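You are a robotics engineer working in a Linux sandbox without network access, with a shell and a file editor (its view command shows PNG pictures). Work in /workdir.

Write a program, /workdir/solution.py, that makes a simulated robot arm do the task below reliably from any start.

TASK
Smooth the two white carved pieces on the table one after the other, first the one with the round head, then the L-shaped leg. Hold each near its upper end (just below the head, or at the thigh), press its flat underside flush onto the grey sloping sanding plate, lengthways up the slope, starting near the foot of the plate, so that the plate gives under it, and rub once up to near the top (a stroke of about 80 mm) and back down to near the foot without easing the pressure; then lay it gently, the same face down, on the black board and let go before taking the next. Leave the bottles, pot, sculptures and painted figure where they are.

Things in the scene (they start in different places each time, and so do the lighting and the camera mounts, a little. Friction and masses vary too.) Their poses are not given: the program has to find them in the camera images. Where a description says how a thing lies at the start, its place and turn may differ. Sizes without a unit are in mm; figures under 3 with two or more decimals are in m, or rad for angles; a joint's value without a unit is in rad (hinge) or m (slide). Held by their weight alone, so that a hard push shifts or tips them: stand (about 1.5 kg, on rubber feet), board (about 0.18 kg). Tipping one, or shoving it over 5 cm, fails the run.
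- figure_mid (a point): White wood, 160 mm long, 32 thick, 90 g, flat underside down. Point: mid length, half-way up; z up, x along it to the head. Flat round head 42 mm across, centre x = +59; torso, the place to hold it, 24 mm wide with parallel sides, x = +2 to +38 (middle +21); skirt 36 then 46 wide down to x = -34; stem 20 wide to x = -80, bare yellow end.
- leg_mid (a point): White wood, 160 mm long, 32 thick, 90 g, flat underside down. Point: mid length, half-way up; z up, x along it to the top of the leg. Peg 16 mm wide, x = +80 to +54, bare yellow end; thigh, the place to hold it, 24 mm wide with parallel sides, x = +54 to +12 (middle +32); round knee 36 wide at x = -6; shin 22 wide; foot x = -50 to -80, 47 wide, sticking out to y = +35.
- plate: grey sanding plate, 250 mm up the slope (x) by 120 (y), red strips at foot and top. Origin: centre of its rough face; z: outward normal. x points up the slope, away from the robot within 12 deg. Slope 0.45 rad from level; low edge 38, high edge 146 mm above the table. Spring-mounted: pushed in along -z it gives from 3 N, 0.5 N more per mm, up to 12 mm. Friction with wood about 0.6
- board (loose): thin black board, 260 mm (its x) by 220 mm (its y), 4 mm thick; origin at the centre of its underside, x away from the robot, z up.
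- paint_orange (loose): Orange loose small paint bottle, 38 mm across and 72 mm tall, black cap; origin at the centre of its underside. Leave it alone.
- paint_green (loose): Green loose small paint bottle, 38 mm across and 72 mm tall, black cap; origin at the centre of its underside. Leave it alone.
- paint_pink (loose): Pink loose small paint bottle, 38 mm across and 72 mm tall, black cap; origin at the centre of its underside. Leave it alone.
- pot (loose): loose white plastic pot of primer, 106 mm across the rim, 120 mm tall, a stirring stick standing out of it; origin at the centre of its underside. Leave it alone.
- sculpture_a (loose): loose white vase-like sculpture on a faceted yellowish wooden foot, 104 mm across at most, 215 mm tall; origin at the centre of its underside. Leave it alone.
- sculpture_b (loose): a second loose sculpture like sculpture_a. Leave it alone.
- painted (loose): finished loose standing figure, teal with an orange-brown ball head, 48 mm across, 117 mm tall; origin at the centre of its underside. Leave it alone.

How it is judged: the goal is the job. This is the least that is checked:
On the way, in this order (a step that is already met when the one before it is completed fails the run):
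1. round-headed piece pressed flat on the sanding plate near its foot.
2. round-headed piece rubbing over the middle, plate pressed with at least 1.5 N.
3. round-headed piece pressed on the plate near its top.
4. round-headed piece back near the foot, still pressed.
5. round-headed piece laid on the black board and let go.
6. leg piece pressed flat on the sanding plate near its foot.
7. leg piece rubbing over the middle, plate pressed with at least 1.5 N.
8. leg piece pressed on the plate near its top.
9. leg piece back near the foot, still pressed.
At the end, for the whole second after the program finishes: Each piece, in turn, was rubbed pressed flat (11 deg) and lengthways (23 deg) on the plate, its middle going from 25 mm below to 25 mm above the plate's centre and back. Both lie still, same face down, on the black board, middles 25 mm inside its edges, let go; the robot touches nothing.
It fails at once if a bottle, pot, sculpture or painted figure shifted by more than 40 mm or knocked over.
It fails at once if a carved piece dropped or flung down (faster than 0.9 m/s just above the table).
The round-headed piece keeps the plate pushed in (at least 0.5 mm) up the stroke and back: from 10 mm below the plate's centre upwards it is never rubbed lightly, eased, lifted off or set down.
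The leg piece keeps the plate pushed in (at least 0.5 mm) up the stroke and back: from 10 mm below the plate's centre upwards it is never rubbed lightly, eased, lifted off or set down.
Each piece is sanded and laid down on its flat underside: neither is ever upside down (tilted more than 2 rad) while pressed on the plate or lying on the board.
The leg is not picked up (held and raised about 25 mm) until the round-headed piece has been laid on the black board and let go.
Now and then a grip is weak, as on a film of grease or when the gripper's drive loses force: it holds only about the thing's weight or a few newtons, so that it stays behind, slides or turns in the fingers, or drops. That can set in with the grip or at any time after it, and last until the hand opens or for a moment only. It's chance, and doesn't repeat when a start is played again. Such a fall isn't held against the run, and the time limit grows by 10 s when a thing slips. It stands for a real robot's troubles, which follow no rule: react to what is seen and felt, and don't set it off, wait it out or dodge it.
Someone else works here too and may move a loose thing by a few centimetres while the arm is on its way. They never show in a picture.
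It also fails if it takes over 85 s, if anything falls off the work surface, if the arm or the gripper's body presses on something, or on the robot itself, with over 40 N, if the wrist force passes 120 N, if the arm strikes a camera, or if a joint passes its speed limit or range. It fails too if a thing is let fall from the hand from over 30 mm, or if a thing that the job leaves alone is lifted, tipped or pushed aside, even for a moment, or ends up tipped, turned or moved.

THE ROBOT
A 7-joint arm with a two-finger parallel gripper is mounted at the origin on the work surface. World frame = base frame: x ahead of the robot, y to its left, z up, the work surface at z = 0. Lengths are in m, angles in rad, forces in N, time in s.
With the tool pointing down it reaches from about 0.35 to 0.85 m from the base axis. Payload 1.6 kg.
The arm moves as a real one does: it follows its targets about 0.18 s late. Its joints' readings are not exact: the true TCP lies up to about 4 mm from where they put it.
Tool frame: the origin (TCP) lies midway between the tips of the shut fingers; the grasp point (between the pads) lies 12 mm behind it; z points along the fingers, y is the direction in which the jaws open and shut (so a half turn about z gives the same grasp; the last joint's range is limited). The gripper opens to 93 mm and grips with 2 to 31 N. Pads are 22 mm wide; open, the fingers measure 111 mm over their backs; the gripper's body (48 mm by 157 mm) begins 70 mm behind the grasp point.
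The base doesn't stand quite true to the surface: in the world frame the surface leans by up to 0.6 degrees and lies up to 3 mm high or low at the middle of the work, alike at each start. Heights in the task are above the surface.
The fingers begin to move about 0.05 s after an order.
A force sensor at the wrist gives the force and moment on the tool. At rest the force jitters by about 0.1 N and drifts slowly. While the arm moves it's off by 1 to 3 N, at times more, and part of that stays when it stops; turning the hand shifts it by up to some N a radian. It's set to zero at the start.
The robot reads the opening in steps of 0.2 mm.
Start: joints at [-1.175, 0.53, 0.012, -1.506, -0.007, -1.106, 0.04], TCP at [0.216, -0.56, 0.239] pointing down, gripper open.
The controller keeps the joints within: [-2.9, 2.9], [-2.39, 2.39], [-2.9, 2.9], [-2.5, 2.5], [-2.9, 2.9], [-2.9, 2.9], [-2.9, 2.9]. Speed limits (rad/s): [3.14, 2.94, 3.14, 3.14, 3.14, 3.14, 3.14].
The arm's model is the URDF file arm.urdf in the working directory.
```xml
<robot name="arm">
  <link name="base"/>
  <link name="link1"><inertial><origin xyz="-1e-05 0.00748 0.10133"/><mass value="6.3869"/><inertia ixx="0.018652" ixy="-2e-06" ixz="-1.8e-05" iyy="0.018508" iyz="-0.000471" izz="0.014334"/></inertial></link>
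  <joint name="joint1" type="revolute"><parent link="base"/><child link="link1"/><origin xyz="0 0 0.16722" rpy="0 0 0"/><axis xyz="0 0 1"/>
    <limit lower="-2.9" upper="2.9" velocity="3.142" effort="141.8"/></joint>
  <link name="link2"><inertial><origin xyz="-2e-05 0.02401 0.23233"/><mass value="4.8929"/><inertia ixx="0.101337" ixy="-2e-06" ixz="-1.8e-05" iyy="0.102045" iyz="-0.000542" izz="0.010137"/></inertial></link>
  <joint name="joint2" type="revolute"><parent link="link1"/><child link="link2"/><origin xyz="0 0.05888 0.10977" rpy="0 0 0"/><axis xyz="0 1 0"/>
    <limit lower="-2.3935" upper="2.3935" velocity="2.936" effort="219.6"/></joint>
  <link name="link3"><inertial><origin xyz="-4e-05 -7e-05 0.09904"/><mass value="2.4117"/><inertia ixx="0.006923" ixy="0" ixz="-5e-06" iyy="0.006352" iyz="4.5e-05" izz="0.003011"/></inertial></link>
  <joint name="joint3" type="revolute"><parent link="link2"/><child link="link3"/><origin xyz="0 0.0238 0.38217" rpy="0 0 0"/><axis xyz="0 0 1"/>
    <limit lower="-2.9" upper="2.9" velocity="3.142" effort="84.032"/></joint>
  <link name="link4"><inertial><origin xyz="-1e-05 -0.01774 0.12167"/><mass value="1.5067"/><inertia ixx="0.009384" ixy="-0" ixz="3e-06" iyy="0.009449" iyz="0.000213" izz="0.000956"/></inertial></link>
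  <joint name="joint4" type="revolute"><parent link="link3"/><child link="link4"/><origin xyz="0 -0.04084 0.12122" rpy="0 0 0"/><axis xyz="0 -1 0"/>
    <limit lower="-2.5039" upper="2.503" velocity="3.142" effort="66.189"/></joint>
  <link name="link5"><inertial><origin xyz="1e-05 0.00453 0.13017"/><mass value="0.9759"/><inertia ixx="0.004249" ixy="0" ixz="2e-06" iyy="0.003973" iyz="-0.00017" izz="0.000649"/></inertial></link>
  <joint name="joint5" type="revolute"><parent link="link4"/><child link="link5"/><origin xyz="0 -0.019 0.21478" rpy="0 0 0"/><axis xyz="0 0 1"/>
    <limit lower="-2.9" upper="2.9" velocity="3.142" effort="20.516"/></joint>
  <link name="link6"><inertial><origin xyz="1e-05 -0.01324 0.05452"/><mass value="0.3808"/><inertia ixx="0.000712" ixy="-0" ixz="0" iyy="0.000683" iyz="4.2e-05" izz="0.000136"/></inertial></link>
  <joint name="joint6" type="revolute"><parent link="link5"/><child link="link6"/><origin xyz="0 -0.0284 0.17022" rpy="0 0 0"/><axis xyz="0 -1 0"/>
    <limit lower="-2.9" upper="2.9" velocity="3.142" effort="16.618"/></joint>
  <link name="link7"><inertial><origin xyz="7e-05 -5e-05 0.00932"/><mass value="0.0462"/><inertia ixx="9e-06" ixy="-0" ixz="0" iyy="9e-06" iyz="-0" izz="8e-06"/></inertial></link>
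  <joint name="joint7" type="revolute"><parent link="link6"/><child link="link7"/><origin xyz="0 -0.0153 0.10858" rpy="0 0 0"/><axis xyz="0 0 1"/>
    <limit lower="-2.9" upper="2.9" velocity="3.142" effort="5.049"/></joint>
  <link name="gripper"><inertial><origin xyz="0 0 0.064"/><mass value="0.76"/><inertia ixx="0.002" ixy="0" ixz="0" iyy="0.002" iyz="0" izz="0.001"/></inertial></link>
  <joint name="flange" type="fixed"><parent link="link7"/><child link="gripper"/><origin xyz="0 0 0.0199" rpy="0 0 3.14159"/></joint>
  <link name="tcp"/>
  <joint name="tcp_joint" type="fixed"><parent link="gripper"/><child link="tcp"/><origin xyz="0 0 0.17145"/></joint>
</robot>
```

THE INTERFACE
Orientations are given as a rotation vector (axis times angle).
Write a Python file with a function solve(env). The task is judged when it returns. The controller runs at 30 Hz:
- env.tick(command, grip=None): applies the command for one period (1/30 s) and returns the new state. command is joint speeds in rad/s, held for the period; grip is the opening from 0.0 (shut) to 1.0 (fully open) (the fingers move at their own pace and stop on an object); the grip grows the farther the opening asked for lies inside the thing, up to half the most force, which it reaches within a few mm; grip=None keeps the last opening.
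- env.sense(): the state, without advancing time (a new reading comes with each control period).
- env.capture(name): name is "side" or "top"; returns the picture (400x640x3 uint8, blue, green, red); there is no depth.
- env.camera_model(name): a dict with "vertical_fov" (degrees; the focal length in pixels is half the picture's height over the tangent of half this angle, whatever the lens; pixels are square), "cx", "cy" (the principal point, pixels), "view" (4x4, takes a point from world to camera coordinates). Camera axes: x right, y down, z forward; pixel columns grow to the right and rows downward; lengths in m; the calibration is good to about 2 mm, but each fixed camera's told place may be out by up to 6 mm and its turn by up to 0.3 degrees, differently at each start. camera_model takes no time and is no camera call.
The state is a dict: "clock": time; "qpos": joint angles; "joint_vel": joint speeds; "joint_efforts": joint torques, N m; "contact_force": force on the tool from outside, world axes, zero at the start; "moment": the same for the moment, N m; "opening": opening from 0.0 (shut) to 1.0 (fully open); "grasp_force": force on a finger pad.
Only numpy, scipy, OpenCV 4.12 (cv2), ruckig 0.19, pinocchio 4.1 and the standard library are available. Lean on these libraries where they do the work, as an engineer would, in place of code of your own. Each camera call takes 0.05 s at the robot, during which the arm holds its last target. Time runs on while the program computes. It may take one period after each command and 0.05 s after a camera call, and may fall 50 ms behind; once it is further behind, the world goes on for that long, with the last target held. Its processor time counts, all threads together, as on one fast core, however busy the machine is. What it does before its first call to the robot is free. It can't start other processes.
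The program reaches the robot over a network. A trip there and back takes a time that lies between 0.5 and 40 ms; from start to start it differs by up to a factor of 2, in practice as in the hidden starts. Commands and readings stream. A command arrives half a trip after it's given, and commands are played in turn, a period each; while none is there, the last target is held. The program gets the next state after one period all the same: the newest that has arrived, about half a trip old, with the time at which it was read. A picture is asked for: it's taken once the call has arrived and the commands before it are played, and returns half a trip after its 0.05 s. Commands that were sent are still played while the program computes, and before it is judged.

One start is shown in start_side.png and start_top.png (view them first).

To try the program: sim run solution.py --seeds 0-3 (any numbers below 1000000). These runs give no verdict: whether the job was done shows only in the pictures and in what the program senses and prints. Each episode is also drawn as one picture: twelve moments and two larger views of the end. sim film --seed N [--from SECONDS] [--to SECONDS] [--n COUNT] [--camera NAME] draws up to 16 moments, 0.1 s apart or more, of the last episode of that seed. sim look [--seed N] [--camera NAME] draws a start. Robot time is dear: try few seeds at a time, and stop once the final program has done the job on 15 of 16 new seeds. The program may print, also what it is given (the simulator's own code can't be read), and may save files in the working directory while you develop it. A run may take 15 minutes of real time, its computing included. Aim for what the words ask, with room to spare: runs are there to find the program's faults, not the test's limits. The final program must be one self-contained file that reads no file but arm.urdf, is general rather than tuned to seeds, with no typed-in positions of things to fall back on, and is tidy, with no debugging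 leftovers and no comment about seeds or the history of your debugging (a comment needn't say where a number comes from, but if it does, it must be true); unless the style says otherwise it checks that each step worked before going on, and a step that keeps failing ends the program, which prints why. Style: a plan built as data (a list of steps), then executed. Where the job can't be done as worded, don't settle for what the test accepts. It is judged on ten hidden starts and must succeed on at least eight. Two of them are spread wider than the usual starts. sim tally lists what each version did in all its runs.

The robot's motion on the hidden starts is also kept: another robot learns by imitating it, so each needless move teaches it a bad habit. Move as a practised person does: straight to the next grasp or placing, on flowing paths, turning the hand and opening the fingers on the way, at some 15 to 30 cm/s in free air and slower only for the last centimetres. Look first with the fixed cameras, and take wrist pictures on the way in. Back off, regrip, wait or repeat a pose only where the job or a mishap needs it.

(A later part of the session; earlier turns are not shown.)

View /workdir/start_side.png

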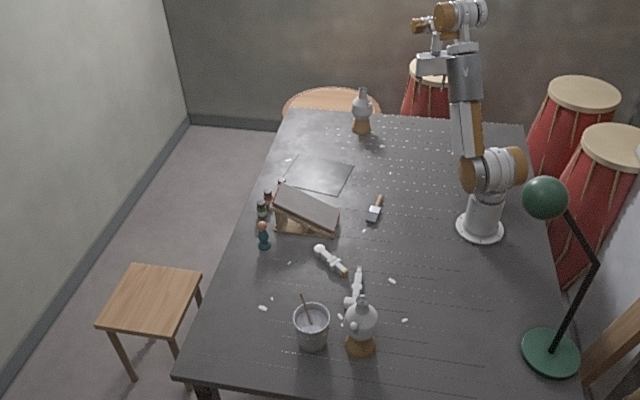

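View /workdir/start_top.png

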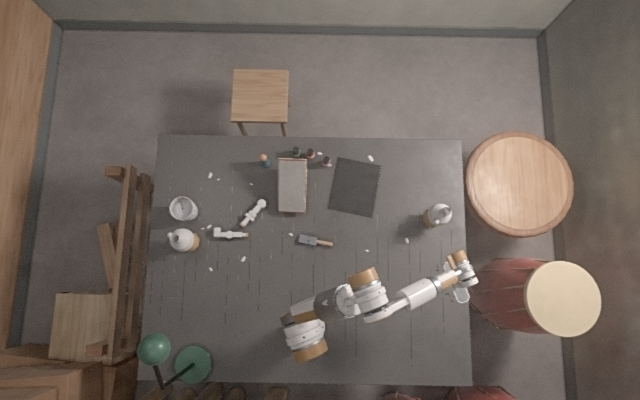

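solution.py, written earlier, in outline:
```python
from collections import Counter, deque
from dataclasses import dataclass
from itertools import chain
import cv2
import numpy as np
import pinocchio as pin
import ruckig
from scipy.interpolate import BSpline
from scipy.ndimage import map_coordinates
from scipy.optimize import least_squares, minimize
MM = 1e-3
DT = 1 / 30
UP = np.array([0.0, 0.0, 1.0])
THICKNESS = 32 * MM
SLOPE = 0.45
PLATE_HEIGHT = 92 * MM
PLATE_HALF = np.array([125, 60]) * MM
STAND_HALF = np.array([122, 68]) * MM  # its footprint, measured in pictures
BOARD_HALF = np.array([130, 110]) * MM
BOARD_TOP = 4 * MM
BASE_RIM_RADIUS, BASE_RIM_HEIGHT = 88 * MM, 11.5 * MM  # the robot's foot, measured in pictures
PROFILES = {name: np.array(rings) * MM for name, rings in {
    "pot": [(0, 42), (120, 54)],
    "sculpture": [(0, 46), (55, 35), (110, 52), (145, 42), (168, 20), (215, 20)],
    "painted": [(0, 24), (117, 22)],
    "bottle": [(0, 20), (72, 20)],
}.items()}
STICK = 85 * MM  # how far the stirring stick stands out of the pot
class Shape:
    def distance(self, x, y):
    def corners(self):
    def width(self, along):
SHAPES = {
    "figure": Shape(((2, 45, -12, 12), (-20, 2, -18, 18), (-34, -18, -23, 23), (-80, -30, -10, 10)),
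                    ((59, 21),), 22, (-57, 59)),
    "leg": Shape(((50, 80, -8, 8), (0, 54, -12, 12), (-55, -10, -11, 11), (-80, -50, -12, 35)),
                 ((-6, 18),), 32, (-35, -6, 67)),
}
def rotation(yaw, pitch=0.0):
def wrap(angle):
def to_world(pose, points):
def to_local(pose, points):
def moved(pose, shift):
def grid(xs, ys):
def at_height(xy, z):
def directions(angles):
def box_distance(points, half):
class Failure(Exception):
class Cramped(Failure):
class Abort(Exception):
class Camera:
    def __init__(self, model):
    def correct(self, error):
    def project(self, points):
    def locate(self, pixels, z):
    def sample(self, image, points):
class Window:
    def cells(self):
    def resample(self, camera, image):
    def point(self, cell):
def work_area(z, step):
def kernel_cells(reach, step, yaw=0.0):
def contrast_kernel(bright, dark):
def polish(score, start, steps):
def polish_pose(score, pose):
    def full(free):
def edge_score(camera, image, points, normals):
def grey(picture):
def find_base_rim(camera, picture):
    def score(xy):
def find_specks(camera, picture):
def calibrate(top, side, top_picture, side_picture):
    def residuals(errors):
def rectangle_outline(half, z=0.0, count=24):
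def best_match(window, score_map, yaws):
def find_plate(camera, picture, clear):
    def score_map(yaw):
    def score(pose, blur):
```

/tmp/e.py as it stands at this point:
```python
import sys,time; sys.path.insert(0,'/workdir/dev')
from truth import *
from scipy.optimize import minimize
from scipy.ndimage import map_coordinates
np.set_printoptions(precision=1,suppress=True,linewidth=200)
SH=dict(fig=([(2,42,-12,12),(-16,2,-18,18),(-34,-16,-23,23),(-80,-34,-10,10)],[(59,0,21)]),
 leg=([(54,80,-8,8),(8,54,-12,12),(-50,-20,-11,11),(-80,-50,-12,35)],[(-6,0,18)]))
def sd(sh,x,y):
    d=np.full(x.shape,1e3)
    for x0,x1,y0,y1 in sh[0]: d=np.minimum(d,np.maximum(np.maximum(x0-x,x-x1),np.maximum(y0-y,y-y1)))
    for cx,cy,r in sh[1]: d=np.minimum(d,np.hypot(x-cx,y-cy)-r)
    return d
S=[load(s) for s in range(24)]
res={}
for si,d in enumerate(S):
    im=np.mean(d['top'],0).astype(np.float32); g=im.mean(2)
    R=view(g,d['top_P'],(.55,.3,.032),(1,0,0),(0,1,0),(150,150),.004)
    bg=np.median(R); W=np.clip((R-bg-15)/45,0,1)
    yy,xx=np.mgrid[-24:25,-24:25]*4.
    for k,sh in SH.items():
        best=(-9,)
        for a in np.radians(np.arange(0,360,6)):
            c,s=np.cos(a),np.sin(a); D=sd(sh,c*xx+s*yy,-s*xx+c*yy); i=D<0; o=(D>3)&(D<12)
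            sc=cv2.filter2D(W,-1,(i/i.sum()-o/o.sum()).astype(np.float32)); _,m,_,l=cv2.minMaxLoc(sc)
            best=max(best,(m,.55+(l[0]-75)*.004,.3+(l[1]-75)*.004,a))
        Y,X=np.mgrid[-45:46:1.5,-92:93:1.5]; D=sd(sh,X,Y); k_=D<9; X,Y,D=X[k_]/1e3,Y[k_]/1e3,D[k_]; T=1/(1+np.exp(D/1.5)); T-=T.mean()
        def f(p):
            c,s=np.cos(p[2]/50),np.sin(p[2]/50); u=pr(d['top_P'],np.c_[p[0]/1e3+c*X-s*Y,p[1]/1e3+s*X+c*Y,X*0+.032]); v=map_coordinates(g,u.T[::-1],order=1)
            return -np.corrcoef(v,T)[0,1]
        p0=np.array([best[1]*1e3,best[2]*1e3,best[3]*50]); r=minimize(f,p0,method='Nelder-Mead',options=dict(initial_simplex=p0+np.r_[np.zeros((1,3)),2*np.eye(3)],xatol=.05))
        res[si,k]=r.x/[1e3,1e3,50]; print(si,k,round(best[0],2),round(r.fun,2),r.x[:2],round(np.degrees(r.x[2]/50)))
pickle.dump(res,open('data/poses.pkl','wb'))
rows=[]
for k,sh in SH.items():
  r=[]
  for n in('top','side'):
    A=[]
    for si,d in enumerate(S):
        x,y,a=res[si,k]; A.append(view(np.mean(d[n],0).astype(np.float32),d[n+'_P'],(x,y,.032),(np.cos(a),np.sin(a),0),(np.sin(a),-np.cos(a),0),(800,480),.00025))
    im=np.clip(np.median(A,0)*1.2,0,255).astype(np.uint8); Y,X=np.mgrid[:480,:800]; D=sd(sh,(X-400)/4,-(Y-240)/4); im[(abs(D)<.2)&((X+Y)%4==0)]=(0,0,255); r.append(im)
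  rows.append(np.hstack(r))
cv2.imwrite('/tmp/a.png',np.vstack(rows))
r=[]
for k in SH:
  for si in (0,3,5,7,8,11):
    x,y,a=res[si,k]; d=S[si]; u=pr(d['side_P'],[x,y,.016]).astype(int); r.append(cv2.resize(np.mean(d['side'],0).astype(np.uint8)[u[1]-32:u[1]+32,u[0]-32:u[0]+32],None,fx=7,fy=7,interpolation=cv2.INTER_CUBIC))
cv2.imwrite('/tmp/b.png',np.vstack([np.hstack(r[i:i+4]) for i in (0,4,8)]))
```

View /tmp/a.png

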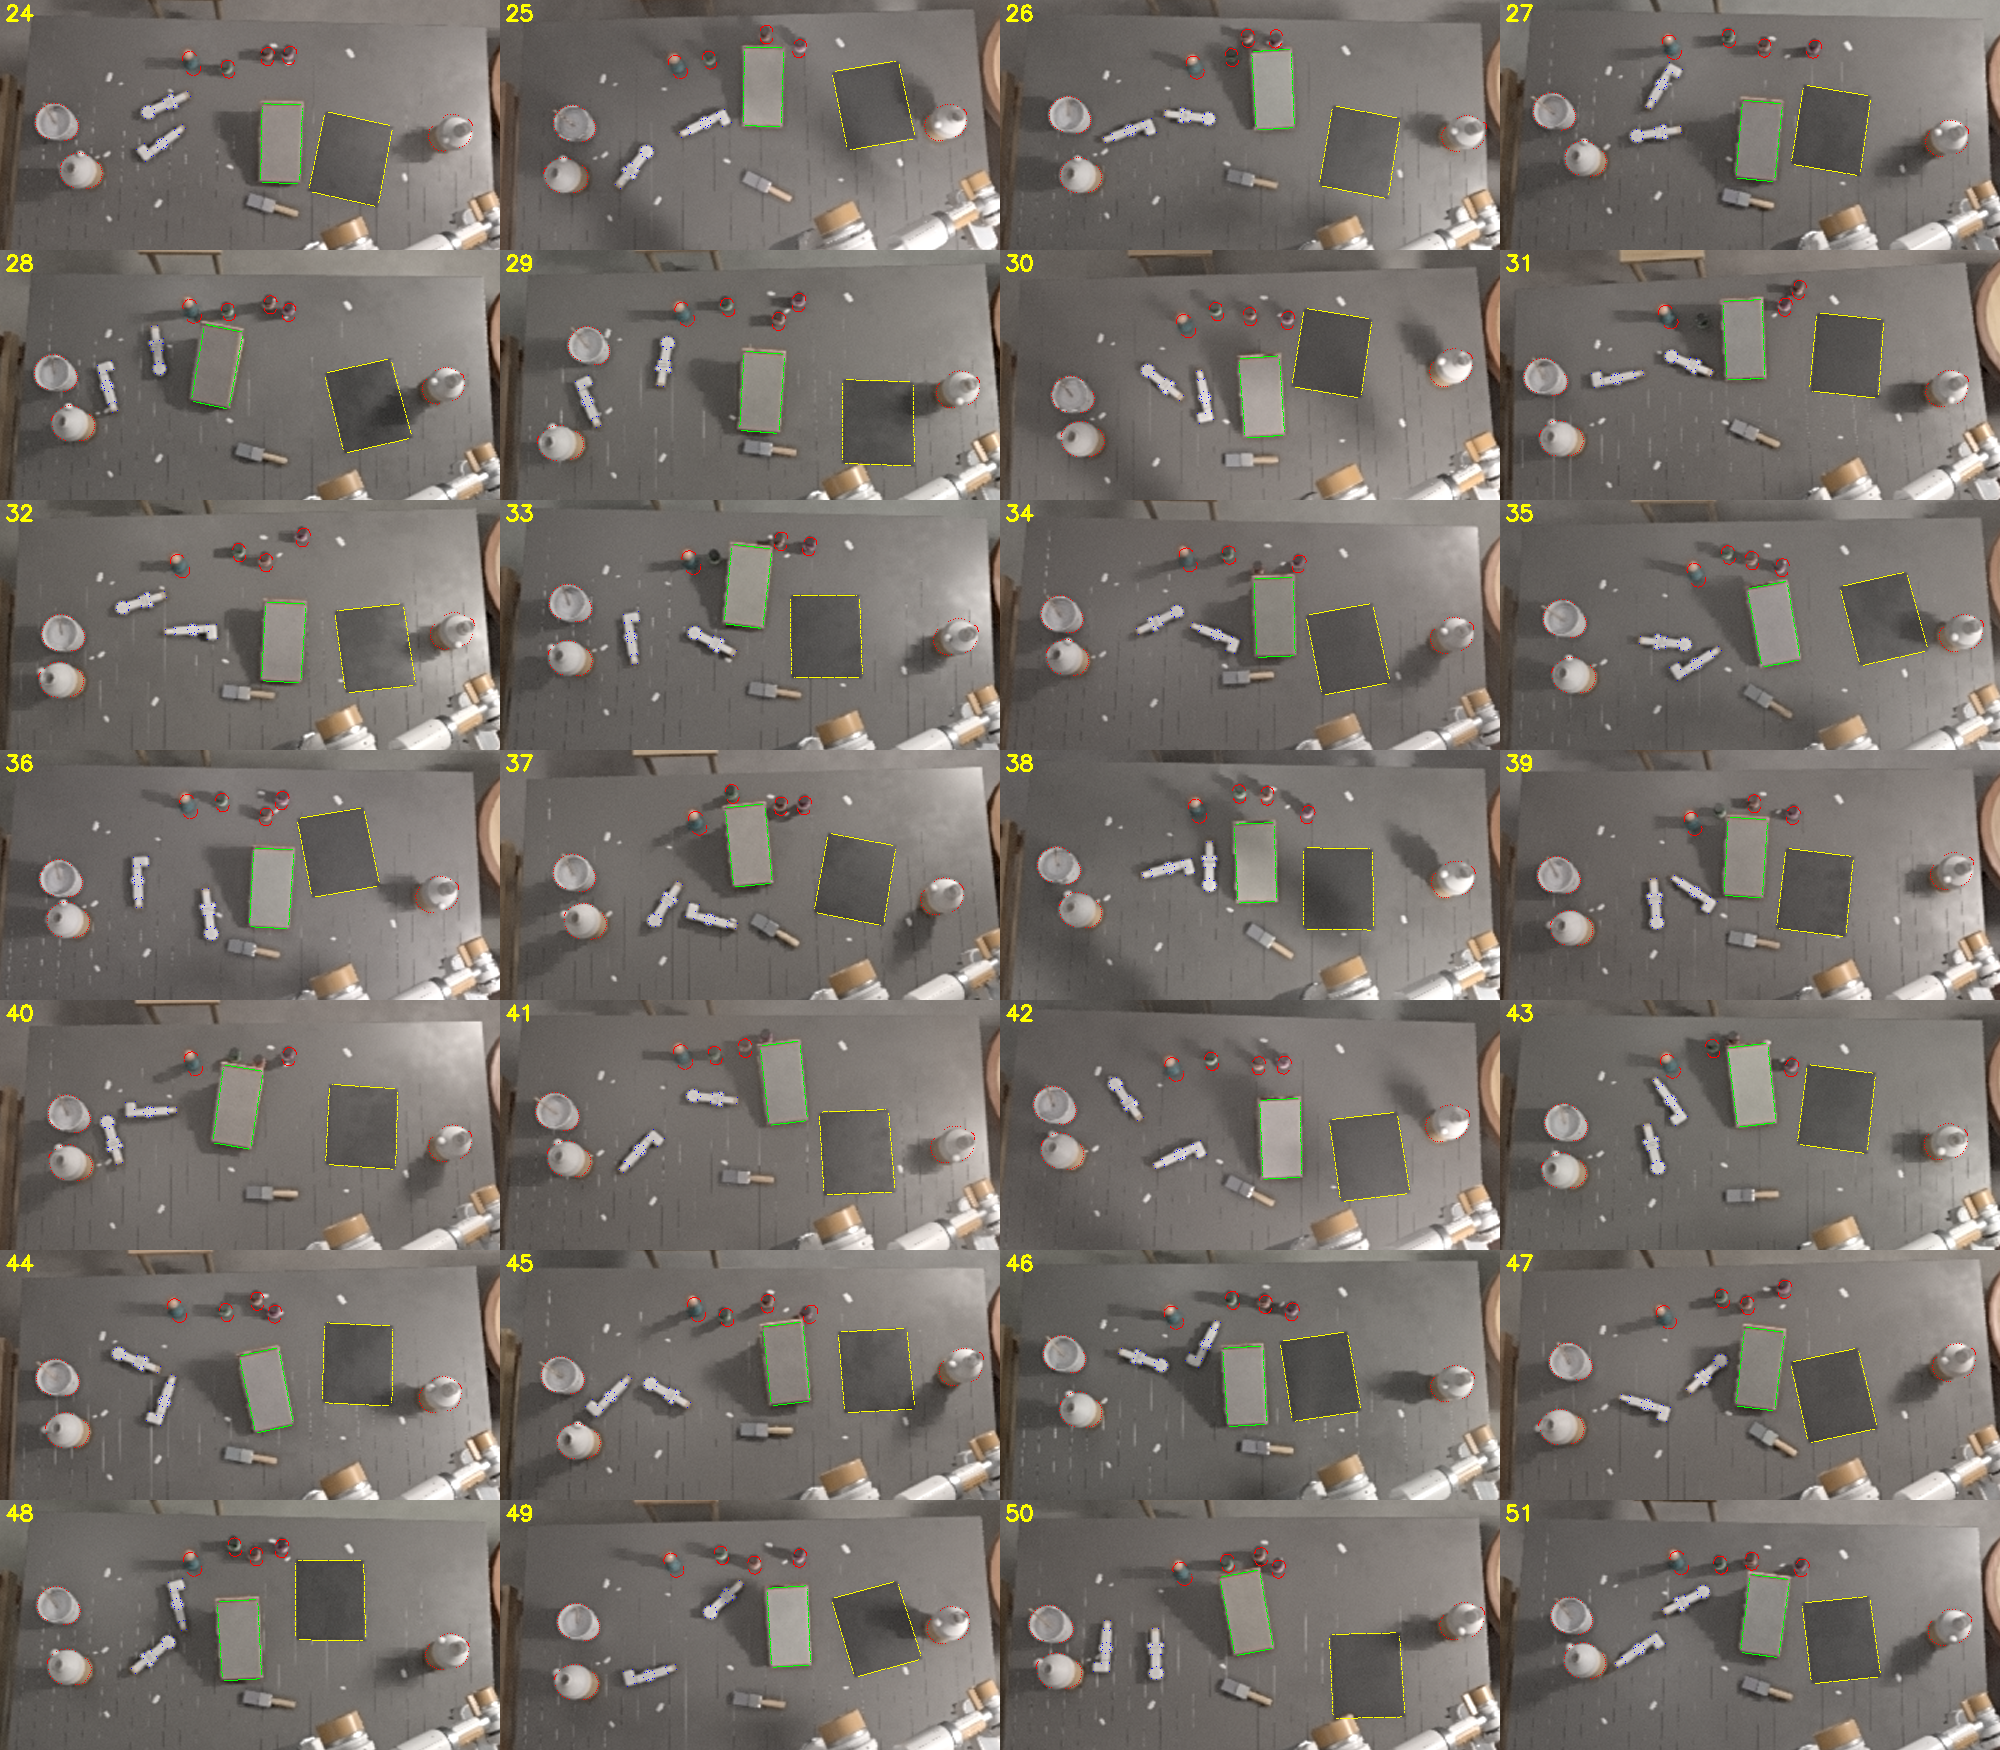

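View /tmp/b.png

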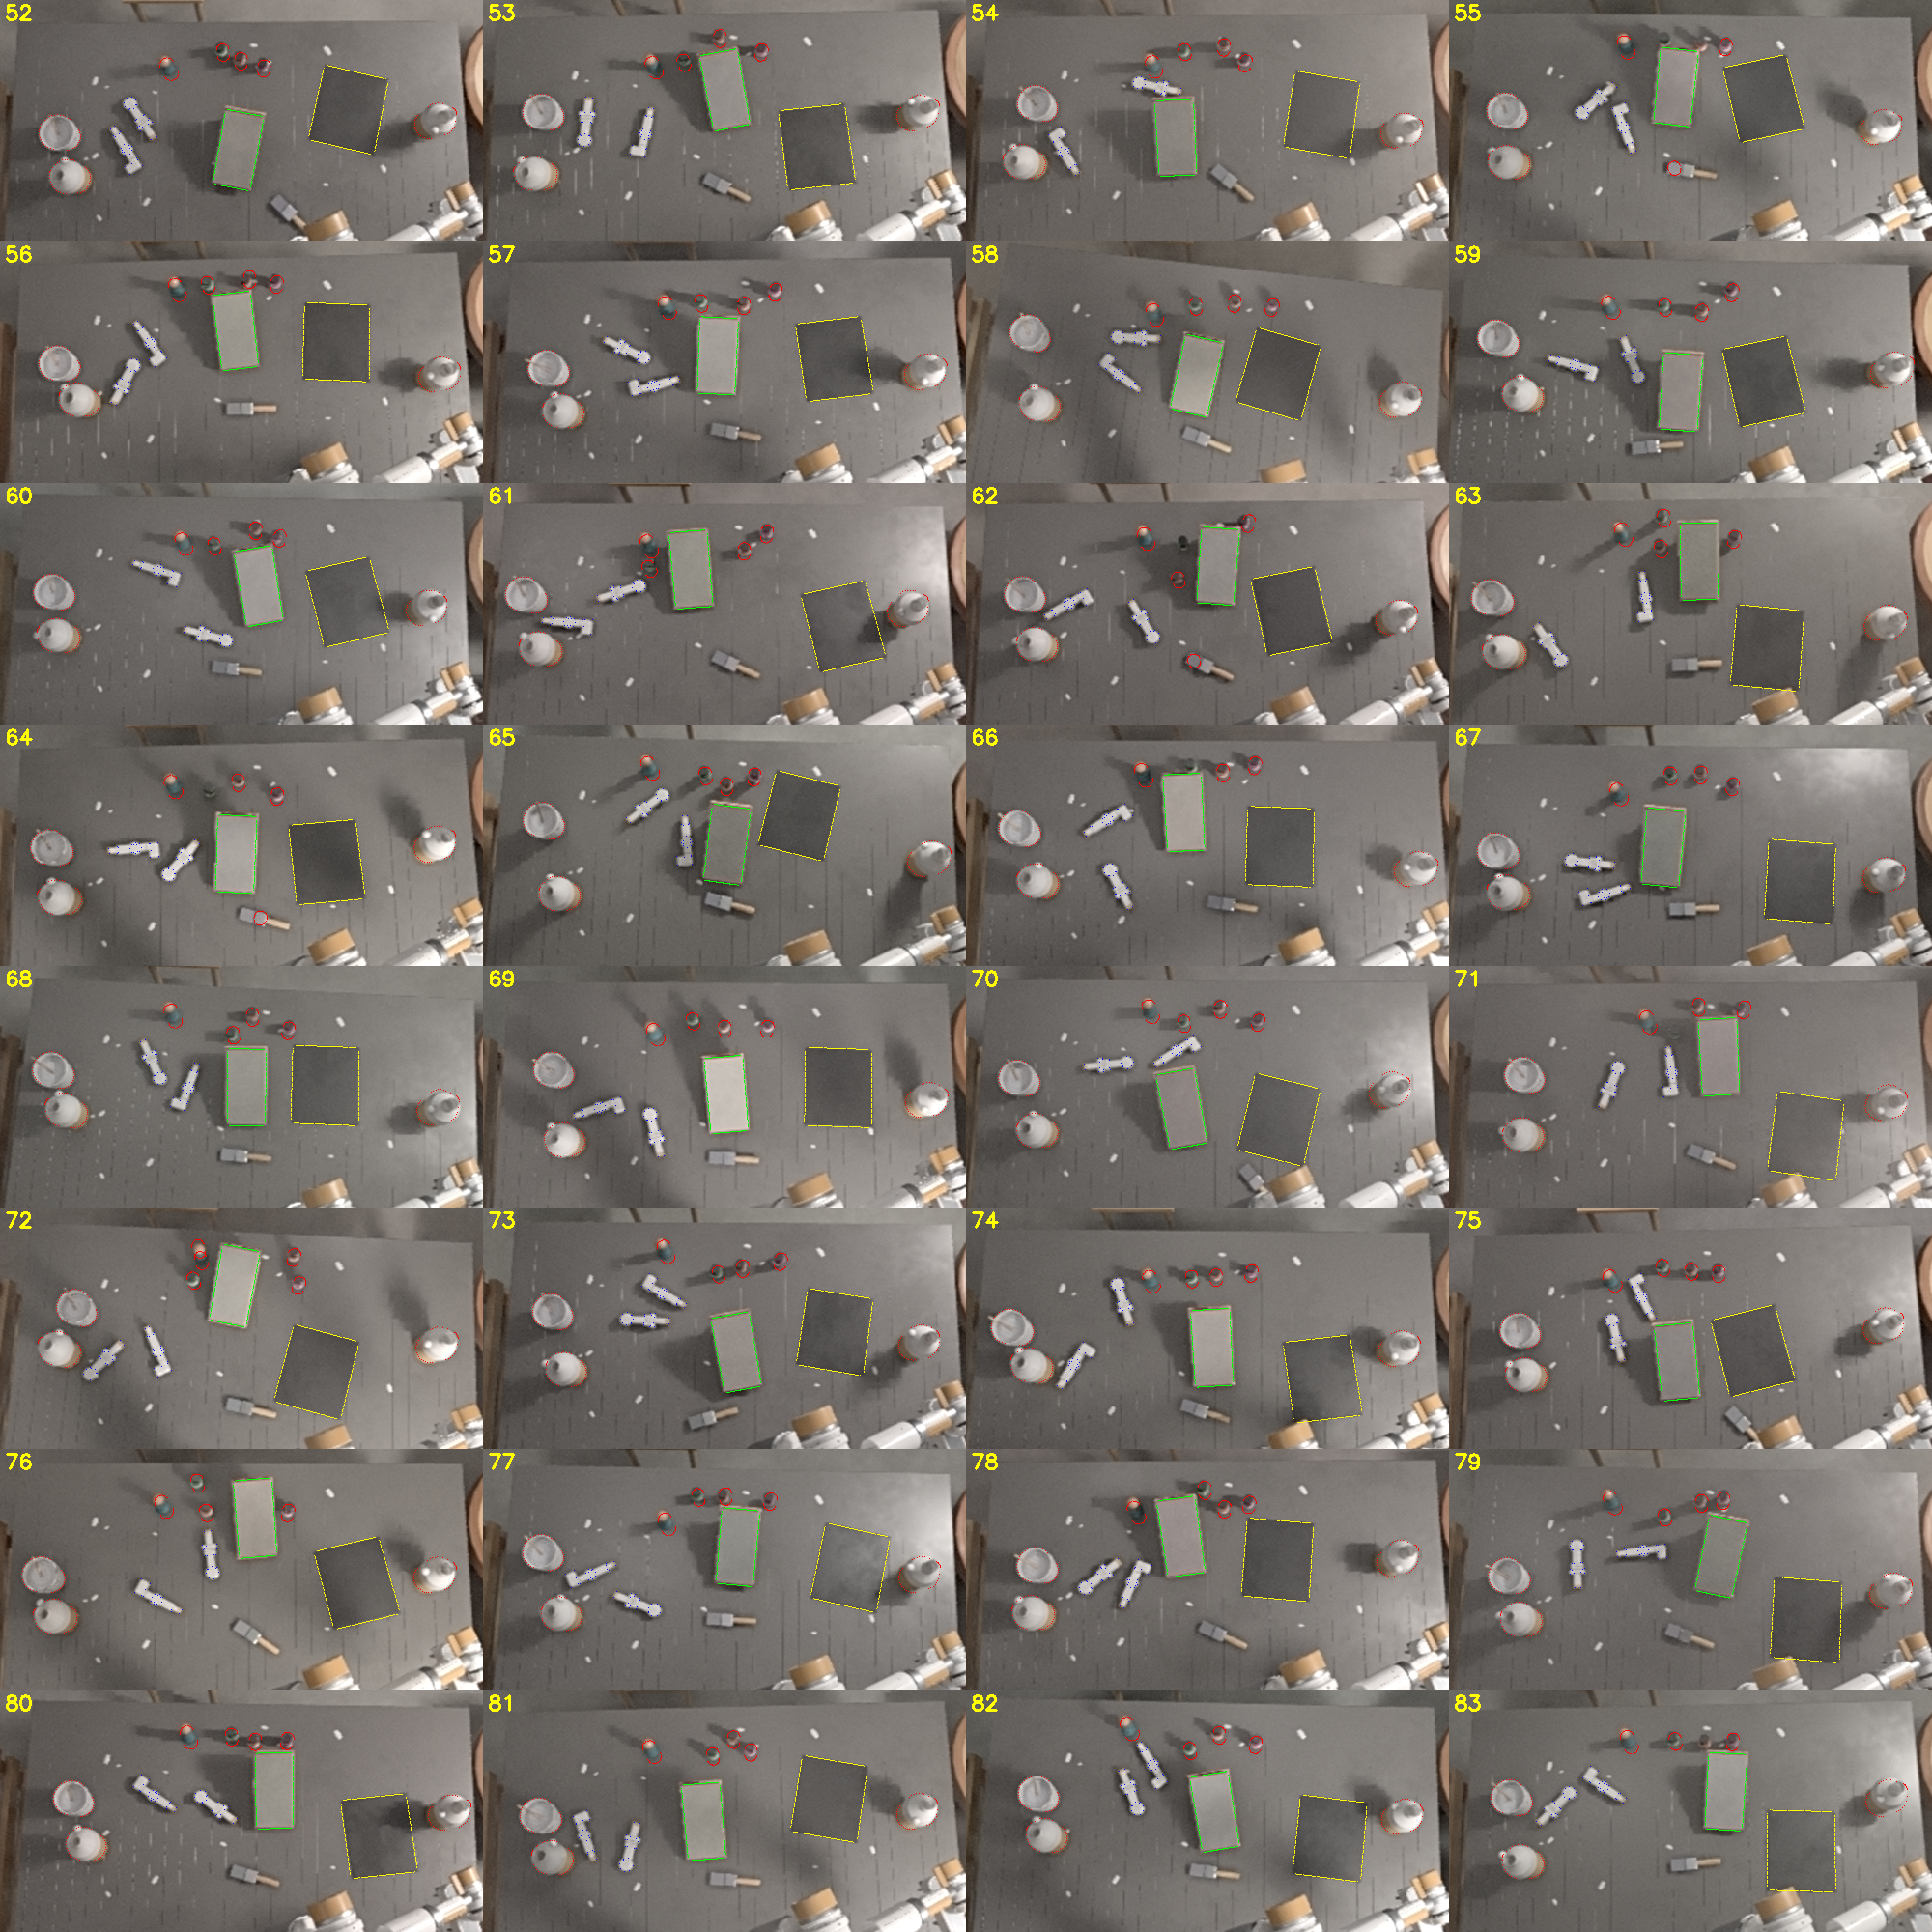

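```bash
cd /workdir; cat > /tmp/p.py <<'E'
exec(open('dev/offline.py').read().split("E=[];ims")[0])
ims=[]
for s,n in ((46,'leg'),(60,'figure'),(70,'figure'),(70,'leg'),(83,'leg'),(72,'leg')):
    d=truth.load(s); j=Job(E0(d)); j.survey(None); v=j.look('side'); p=j.scene.pieces[n]
    q,val=FINDERS[n].search(*v,Window(p,(.06,.06),0),30); print(s,n,val,(q-p)*1e3,FINDERS[n].rate(*v,p))
    u=v[0].project(p[:3]); ims.append(cv2.resize(cv2.getRectSubPix(v[1],(80,80),tuple(u)),None,fx=4,fy=4,interpolation=cv2.INTER_CUBIC))
cv2.imwrite('/tmp/a.png',np.hstack(ims))
V=[]
for s in range(84):
    d=truth.load(s); b,g,r=cv2.split(cv2.GaussianBlur(d['top'][0],(0,0),.6).astype(np.float32)); c=Camera(d['top_m']); w=work_area(.035,.005)
    f=cv2.GaussianBlur(w.resample(c,(b+g-2*r)*unhidden(c,d['state']['qpos'])),(0,0),2); V.append([v for _,v in peaks(f,2,8)])
V=np.array(V); print(np.sort(V[:,0])[:8],np.sort(V[:,1])[-8:],V[72])
E
OMP_NUM_THREADS=1 python3 /tmp/p.py
cat > dev/mock.py <<'E'
import sys,time,pickle,io,contextlib
sys.path.insert(0,'/workdir')
import solution as S
from solution import *
np.set_printoptions(precision=2,suppress=True,linewidth=220)
Q0=np.array([-1.175, 0.53, 0.012, -1.506, -0.007, -1.106, 0.04])
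class Mock:
    def __init__(s,m): s.q=Q0.copy(); s.hist=[Q0]*6; s.g=1.; s.t=0; s.m=m; s.log=[]; s.job=None; s.v=np.zeros(7); s.F=np.zeros(3); s.gf=0; s.cpu=time.process_time(); s.worst=0
    def camera_model(s,n): return s.m
    def sense(s): return dict(clock=s.t,qpos=np.mean(s.hist[-6:-2],0),joint_vel=s.v,contact_force=s.F,opening=s.g,grasp_force=s.gf)
    def tick(s,c,g):
        s.worst=max(s.worst,time.process_time()-s.cpu)
        s.q=s.q+c*DT; s.hist.append(s.q); s.t+=DT; j=s.job; w=j.grip.width/.093; s.g=max(g,w); s.gf=15.5*(g<w); q=np.mean(s.hist[-6:-2],0); h=hand_pose(q); s.F=np.zeros(3)
        if s.gf:
            p=j.grip.piece(h); l=to_local(j.scene.plate,p[:3]); d=.016-l[2]
            if box_distance(l[:2],PLATE_HALF)<0 and 0<d<.02: s.F=rotation(*j.scene.plate[3:])[:,2]*(3+500*d)
            d=j.scene.resting(p)[2]-.0005-p[2]
            if d>0: s.F=UP*d*7000
        room=j.scene.room([h],j.grip.loaded if s.gf else j.grip.empty,j.grip.name)[0]
        if box_distance(to_local(j.scene.plate,h[:3])[:2],PLATE_HALF-.04)<0 and to_local(j.scene.plate,h[:3])[2]<.045: room=1
        err=np.linalg.norm(hand_pose(s.q)[:3]-j.robot.pose[:3])
        s.log.append((room,np.abs(q-s.last).max()*30 if hasattr(s,'last') else 0,(JOINT_RANGE-np.abs(q)).min(),err,h[2] if s.gf else 0,np.abs(c).max())); s.last=q; s.cpu=time.process_time(); return s.sense()
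class J(Job):
    def look(s,n): return None
    def track(s,n,v): return True
    def track_board(s,v): pass
    def check_lift(s): pass
    def clutter(s,p): return Job.clutter(s,p) if s.edges is not None else False
def run(sc,m,edges=None,mat=None):
    e=Mock(m); j=J(e); e.job=j; j.scene=sc; j.edges=edges; info=[]
    if mat is not None: j.cameras['top'].matrix=mat
    ap=j.approach
    def approach(n,c): ap(n,c); info.append(f'{n[0]}{j.grip.hold}/{j.grip.tilt}')
    j.approach=approach; out=io.StringIO()
    with contextlib.redirect_stdout(out):
        try: execute(j,PLAN[1:])
        except Abort as a: print('ABORT',a)
    L=np.array(e.log or [[1,0,1,0,0,0]]); return dict(t=e.t,room=L[:,0].min()*1e3,v=L[:,1].max(),lim=L[:,2].min(),err=L[:,3].max()*1e3,z=L[:,4].max(),cpu=e.worst*1e3),info,out.getvalue().strip().split('\n')[-1]
def report(i,r,info,msg,always=False):
    if always or msg or r['room']<7 or r['v']>2.45 or r['lim']<.06 or r['err']>4 or r['z']>.23: print(i,{k:round(float(v),2) for k,v in r.items()},info,msg)
def wide(rng,m):
    def ok(sc,pts,wo,g): return sc.clearance(pts,wo).min()>g
    while True:
        u=rng.uniform; plate=np.array([u(.40,.73),u(-.19,.15),.092,u(-.21,.21),.45]); board=np.array([u(.36,.70),u(-.47,-.16),.004,u(-.35,.35),0])
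        by=[('sculpture',np.array([u(.33,.45),u(.48,.62)])),('pot',np.array([u(.5,.61),u(.52,.65)])),('sculpture',np.array([u(.43,.57),u(-.66,-.53)])),('painted',np.array([u(.68,.79),u(.15,.28)]))]
        sc=Scene(plate,board,by,{})
        if not ok(sc,to_world(board,rectangle_outline(BOARD_HALF)[0]),None,.012): continue
        for n in SHAPES:
            p=np.array([u(.33,.72),u(.06,.55),.016,u(-3.14,3.14),0]); pts=at_height(grid(np.linspace(-.08,.08,17),[-.02,0,.025]).reshape(-1,2),0)
            if not ok(sc,to_world(p,pts),None,.015) or np.hypot(*p[:2])>.8: break
            sc.pieces[n]=p
        else: return sc
if __name__=='__main__':
    R=[]
    for s in range(84):
        pl,bd,by,pc,edges,m,mat=pickle.load(open(f'/workdir/data/scene{s}.pkl','rb'))
        if sys.argv[1]!='real': break
        r,info,msg=run(Scene(pl,bd,by,pc),m,edges,mat); report(s,r,info,msg); R.append([*r.values(),len(info)>2,bool(msg)])
    if sys.argv[1]=='wide':
        for s in range(int(sys.argv[2]),int(sys.argv[3])):
            sc=wide(np.random.default_rng(s),m); d=(sc.plate[:2].round(2),sc.board[:2].round(2)); r,info,msg=run(sc,m); report((s,*d),r,info,msg); R.append([*r.values(),len(info)>2,bool(msg)])
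    print('mean',np.mean(R,0),'max',np.max(R,0))
E
export OMP_NUM_THREADS=1; (python3 dev/mock.py real > /tmp/r.txt & python3 dev/mock.py wide 0 100 > /tmp/w.txt; wait); cat /tmp/r.txt /tmp/w.txt
```

View /tmp/a.png

```text
46 leg 0.7803817086957194 [-0.5  -0.17  0.   -1.48  0.  ] 0.778976365826105
60 figure 0.625057000945651 [-0.5  -0.88  0.    5.71  0.  ] 0.6215737522759874
70 figure 0.7895367237564439 [-0.52 -2.41  0.    8.15  0.  ] 0.7831522292132277
70 leg 0.7787249996519535 [-0.32 -2.39  0.    2.32  0.  ] 0.7770759030987048
83 leg 0.7544265301728974 [ 0.31 -1.44  0.    6.97  0.  ] 0.7462828348125007
72 leg 0.9695380541501487 [  1.38   0.64   0.   -13.08   0.  ] 0.955082465203641
[ 7.45 11.5  11.54 14.37 15.63 15.75 16.73 16.81] [1.29 1.31 1.38 1.56 1.88 1.92 2.31 2.44] [7.45 0.  ]
1 {'t': 31.5, 'room': 16.9, 'v': 2.2, 'lim': 0.06, 'err': 0.04, 'z': 0.16, 'cpu': 11.6} ['f22/0', 'l32/0'] 
12 {'t': 32.77, 'room': 11.43, 'v': 1.72, 'lim': 0.17, 'err': 0.02, 'z': 0.28, 'cpu': 22.75} ['f22/0', 'l32/-0.36'] 
29 {'t': 32.23, 'room': 10.22, 'v': 2.03, 'lim': 0.03, 'err': 16.48, 'z': 0.16, 'cpu': 26.82} ['f22/0', 'l32/0.12'] 
54 {'t': 0.0, 'room': 1000.0, 'v': 0.0, 'lim': 1.0, 'err': 0.0, 'z': 0.0, 'cpu': 0.0} [] ABORT make_room figure keeps failing: the hand does not fit where the piece lies
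65 {'t': 13.97, 'room': 19.44, 'v': 1.46, 'lim': 0.2, 'err': 0.01, 'z': 0.16, 'cpu': 7.65} ['f22/0'] ABORT make_room leg keeps failing: the hand does not fit where the piece lies
70 {'t': 34.7, 'room': 9.23, 'v': 1.82, 'lim': 0.14, 'err': 0.01, 'z': 0.25, 'cpu': 21.57} ['f22/-0.24', 'l-35/-0.12', 'l32/-0.12'] 
75 {'t': 29.97, 'room': 16.99, 'v': 2.07, 'lim': 0.11, 'err': 0.02, 'z': 0.25, 'cpu': 22.51} ['f22/-0.24', 'l32/-0.12'] 
81 {'t': 15.93, 'room': 24.79, 'v': 2.12, 'lim': 0.13, 'err': 0.01, 'z': 0.16, 'cpu': 5.32} ['f22/0'] ABORT make_room leg keeps failing: the hand does not fit where the piece lies
mean [29.92 27.46  1.75  0.25  0.28  0.17 12.23  0.07  0.04] max [  34.97 1000.      2.4     1.     16.48    0.28   31.7     1.      1.  ]
(17, array([ 0.49, -0.13]), array([ 0.37, -0.39])) {'t': 28.13, 'room': 16.66, 'v': 2.4, 'lim': 0.1, 'err': 5.21, 'z': 0.16, 'cpu': 6.46} ['f22/0', 'l32/0'] 
(27, array([0.41, 0.09]), array([ 0.48, -0.28])) {'t': 31.1, 'room': 16.56, 'v': 2.01, 'lim': 0.05, 'err': 0.04, 'z': 0.22, 'cpu': 21.45} ['f22/-0.24', 'l32/-0.12'] 
(35, array([ 0.51, -0.03]), array([ 0.68, -0.44])) {'t': 32.37, 'room': 16.9, 'v': 2.4, 'lim': 0.11, 'err': 10.86, 'z': 0.16, 'cpu': 9.83} ['f22/0', 'l32/0'] 
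(44, array([ 0.44, -0.1 ]), array([ 0.69, -0.42])) {'t': 32.5, 'room': 16.81, 'v': 2.25, 'lim': 0.2, 'err': 6.31, 'z': 0.22, 'cpu': 19.1} ['f22/-0.24', 'l32/-0.24'] 
(51, array([0.42, 0.11]), array([ 0.49, -0.2 ])) {'t': 16.47, 'room': 22.64, 'v': 2.21, 'lim': 0.06, 'err': 0.01, 'z': 0.19, 'cpu': 12.02} ['f22/-0.12'] ABORT make_room leg keeps failing: the hand does not fit where the piece lies
(53, array([0.4 , 0.05]), array([ 0.68, -0.44])) {'t': 40.73, 'room': -10.0, 'v': 1.95, 'lim': 0.1, 'err': 0.01, 'z': 0.25, 'cpu': 16.29} ['f-57/0', 'f22/-0.36', 'l67/-0.24', 'l32/-0.24'] 
(65, array([0.52, 0.1 ]), array([ 0.52, -0.19])) {'t': 21.83, 'room': 12.99, 'v': 1.78, 'lim': 0.17, 'err': 0.03, 'z': 0.16, 'cpu': 16.36} ['f22/0', 'l67/-0.12', 'l67/-0.12', 'l67/-0.12', 'l67/-0.12', 'l67/-0.12'] ABORT make_room leg keeps failing: there is no free place to draw it to
(76, array([0.67, 0.15]), array([ 0.61, -0.45])) {'t': 16.1, 'room': 17.91, 'v': 2.34, 'lim': 0.22, 'err': 0.03, 'z': 0.16, 'cpu': 4.61} ['f22/0'] ABORT make_room leg keeps failing: the hand does not fit where the piece lies
(77, array([ 0.42, -0.03]), array([ 0.62, -0.32])) {'t': 33.63, 'room': 13.88, 'v': 1.52, 'lim': 0.13, 'err': 0.03, 'z': 0.25, 'cpu': 23.49} ['f22/-0.24', 'l32/-0.24'] 
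(89, array([ 0.42, -0.04]), array([ 0.52, -0.4 ])) {'t': 12.2, 'room': 33.35, 'v': 0.73, 'lim': 0.32, 'err': 0.0, 'z': 0.03, 'cpu': 12.47} ['f-57/0', 'f-57/0', 'f-57/0', 'f-57/0', 'f-57/0'] ABORT reach figure keeps failing: the hand does not fit where the piece lies
mean [30.57 16.22  1.73  0.24  0.25  0.17 10.17  0.11  0.04] max [40.73 33.35  2.4   0.59 10.86  0.25 23.49  1.    1.  ]
```

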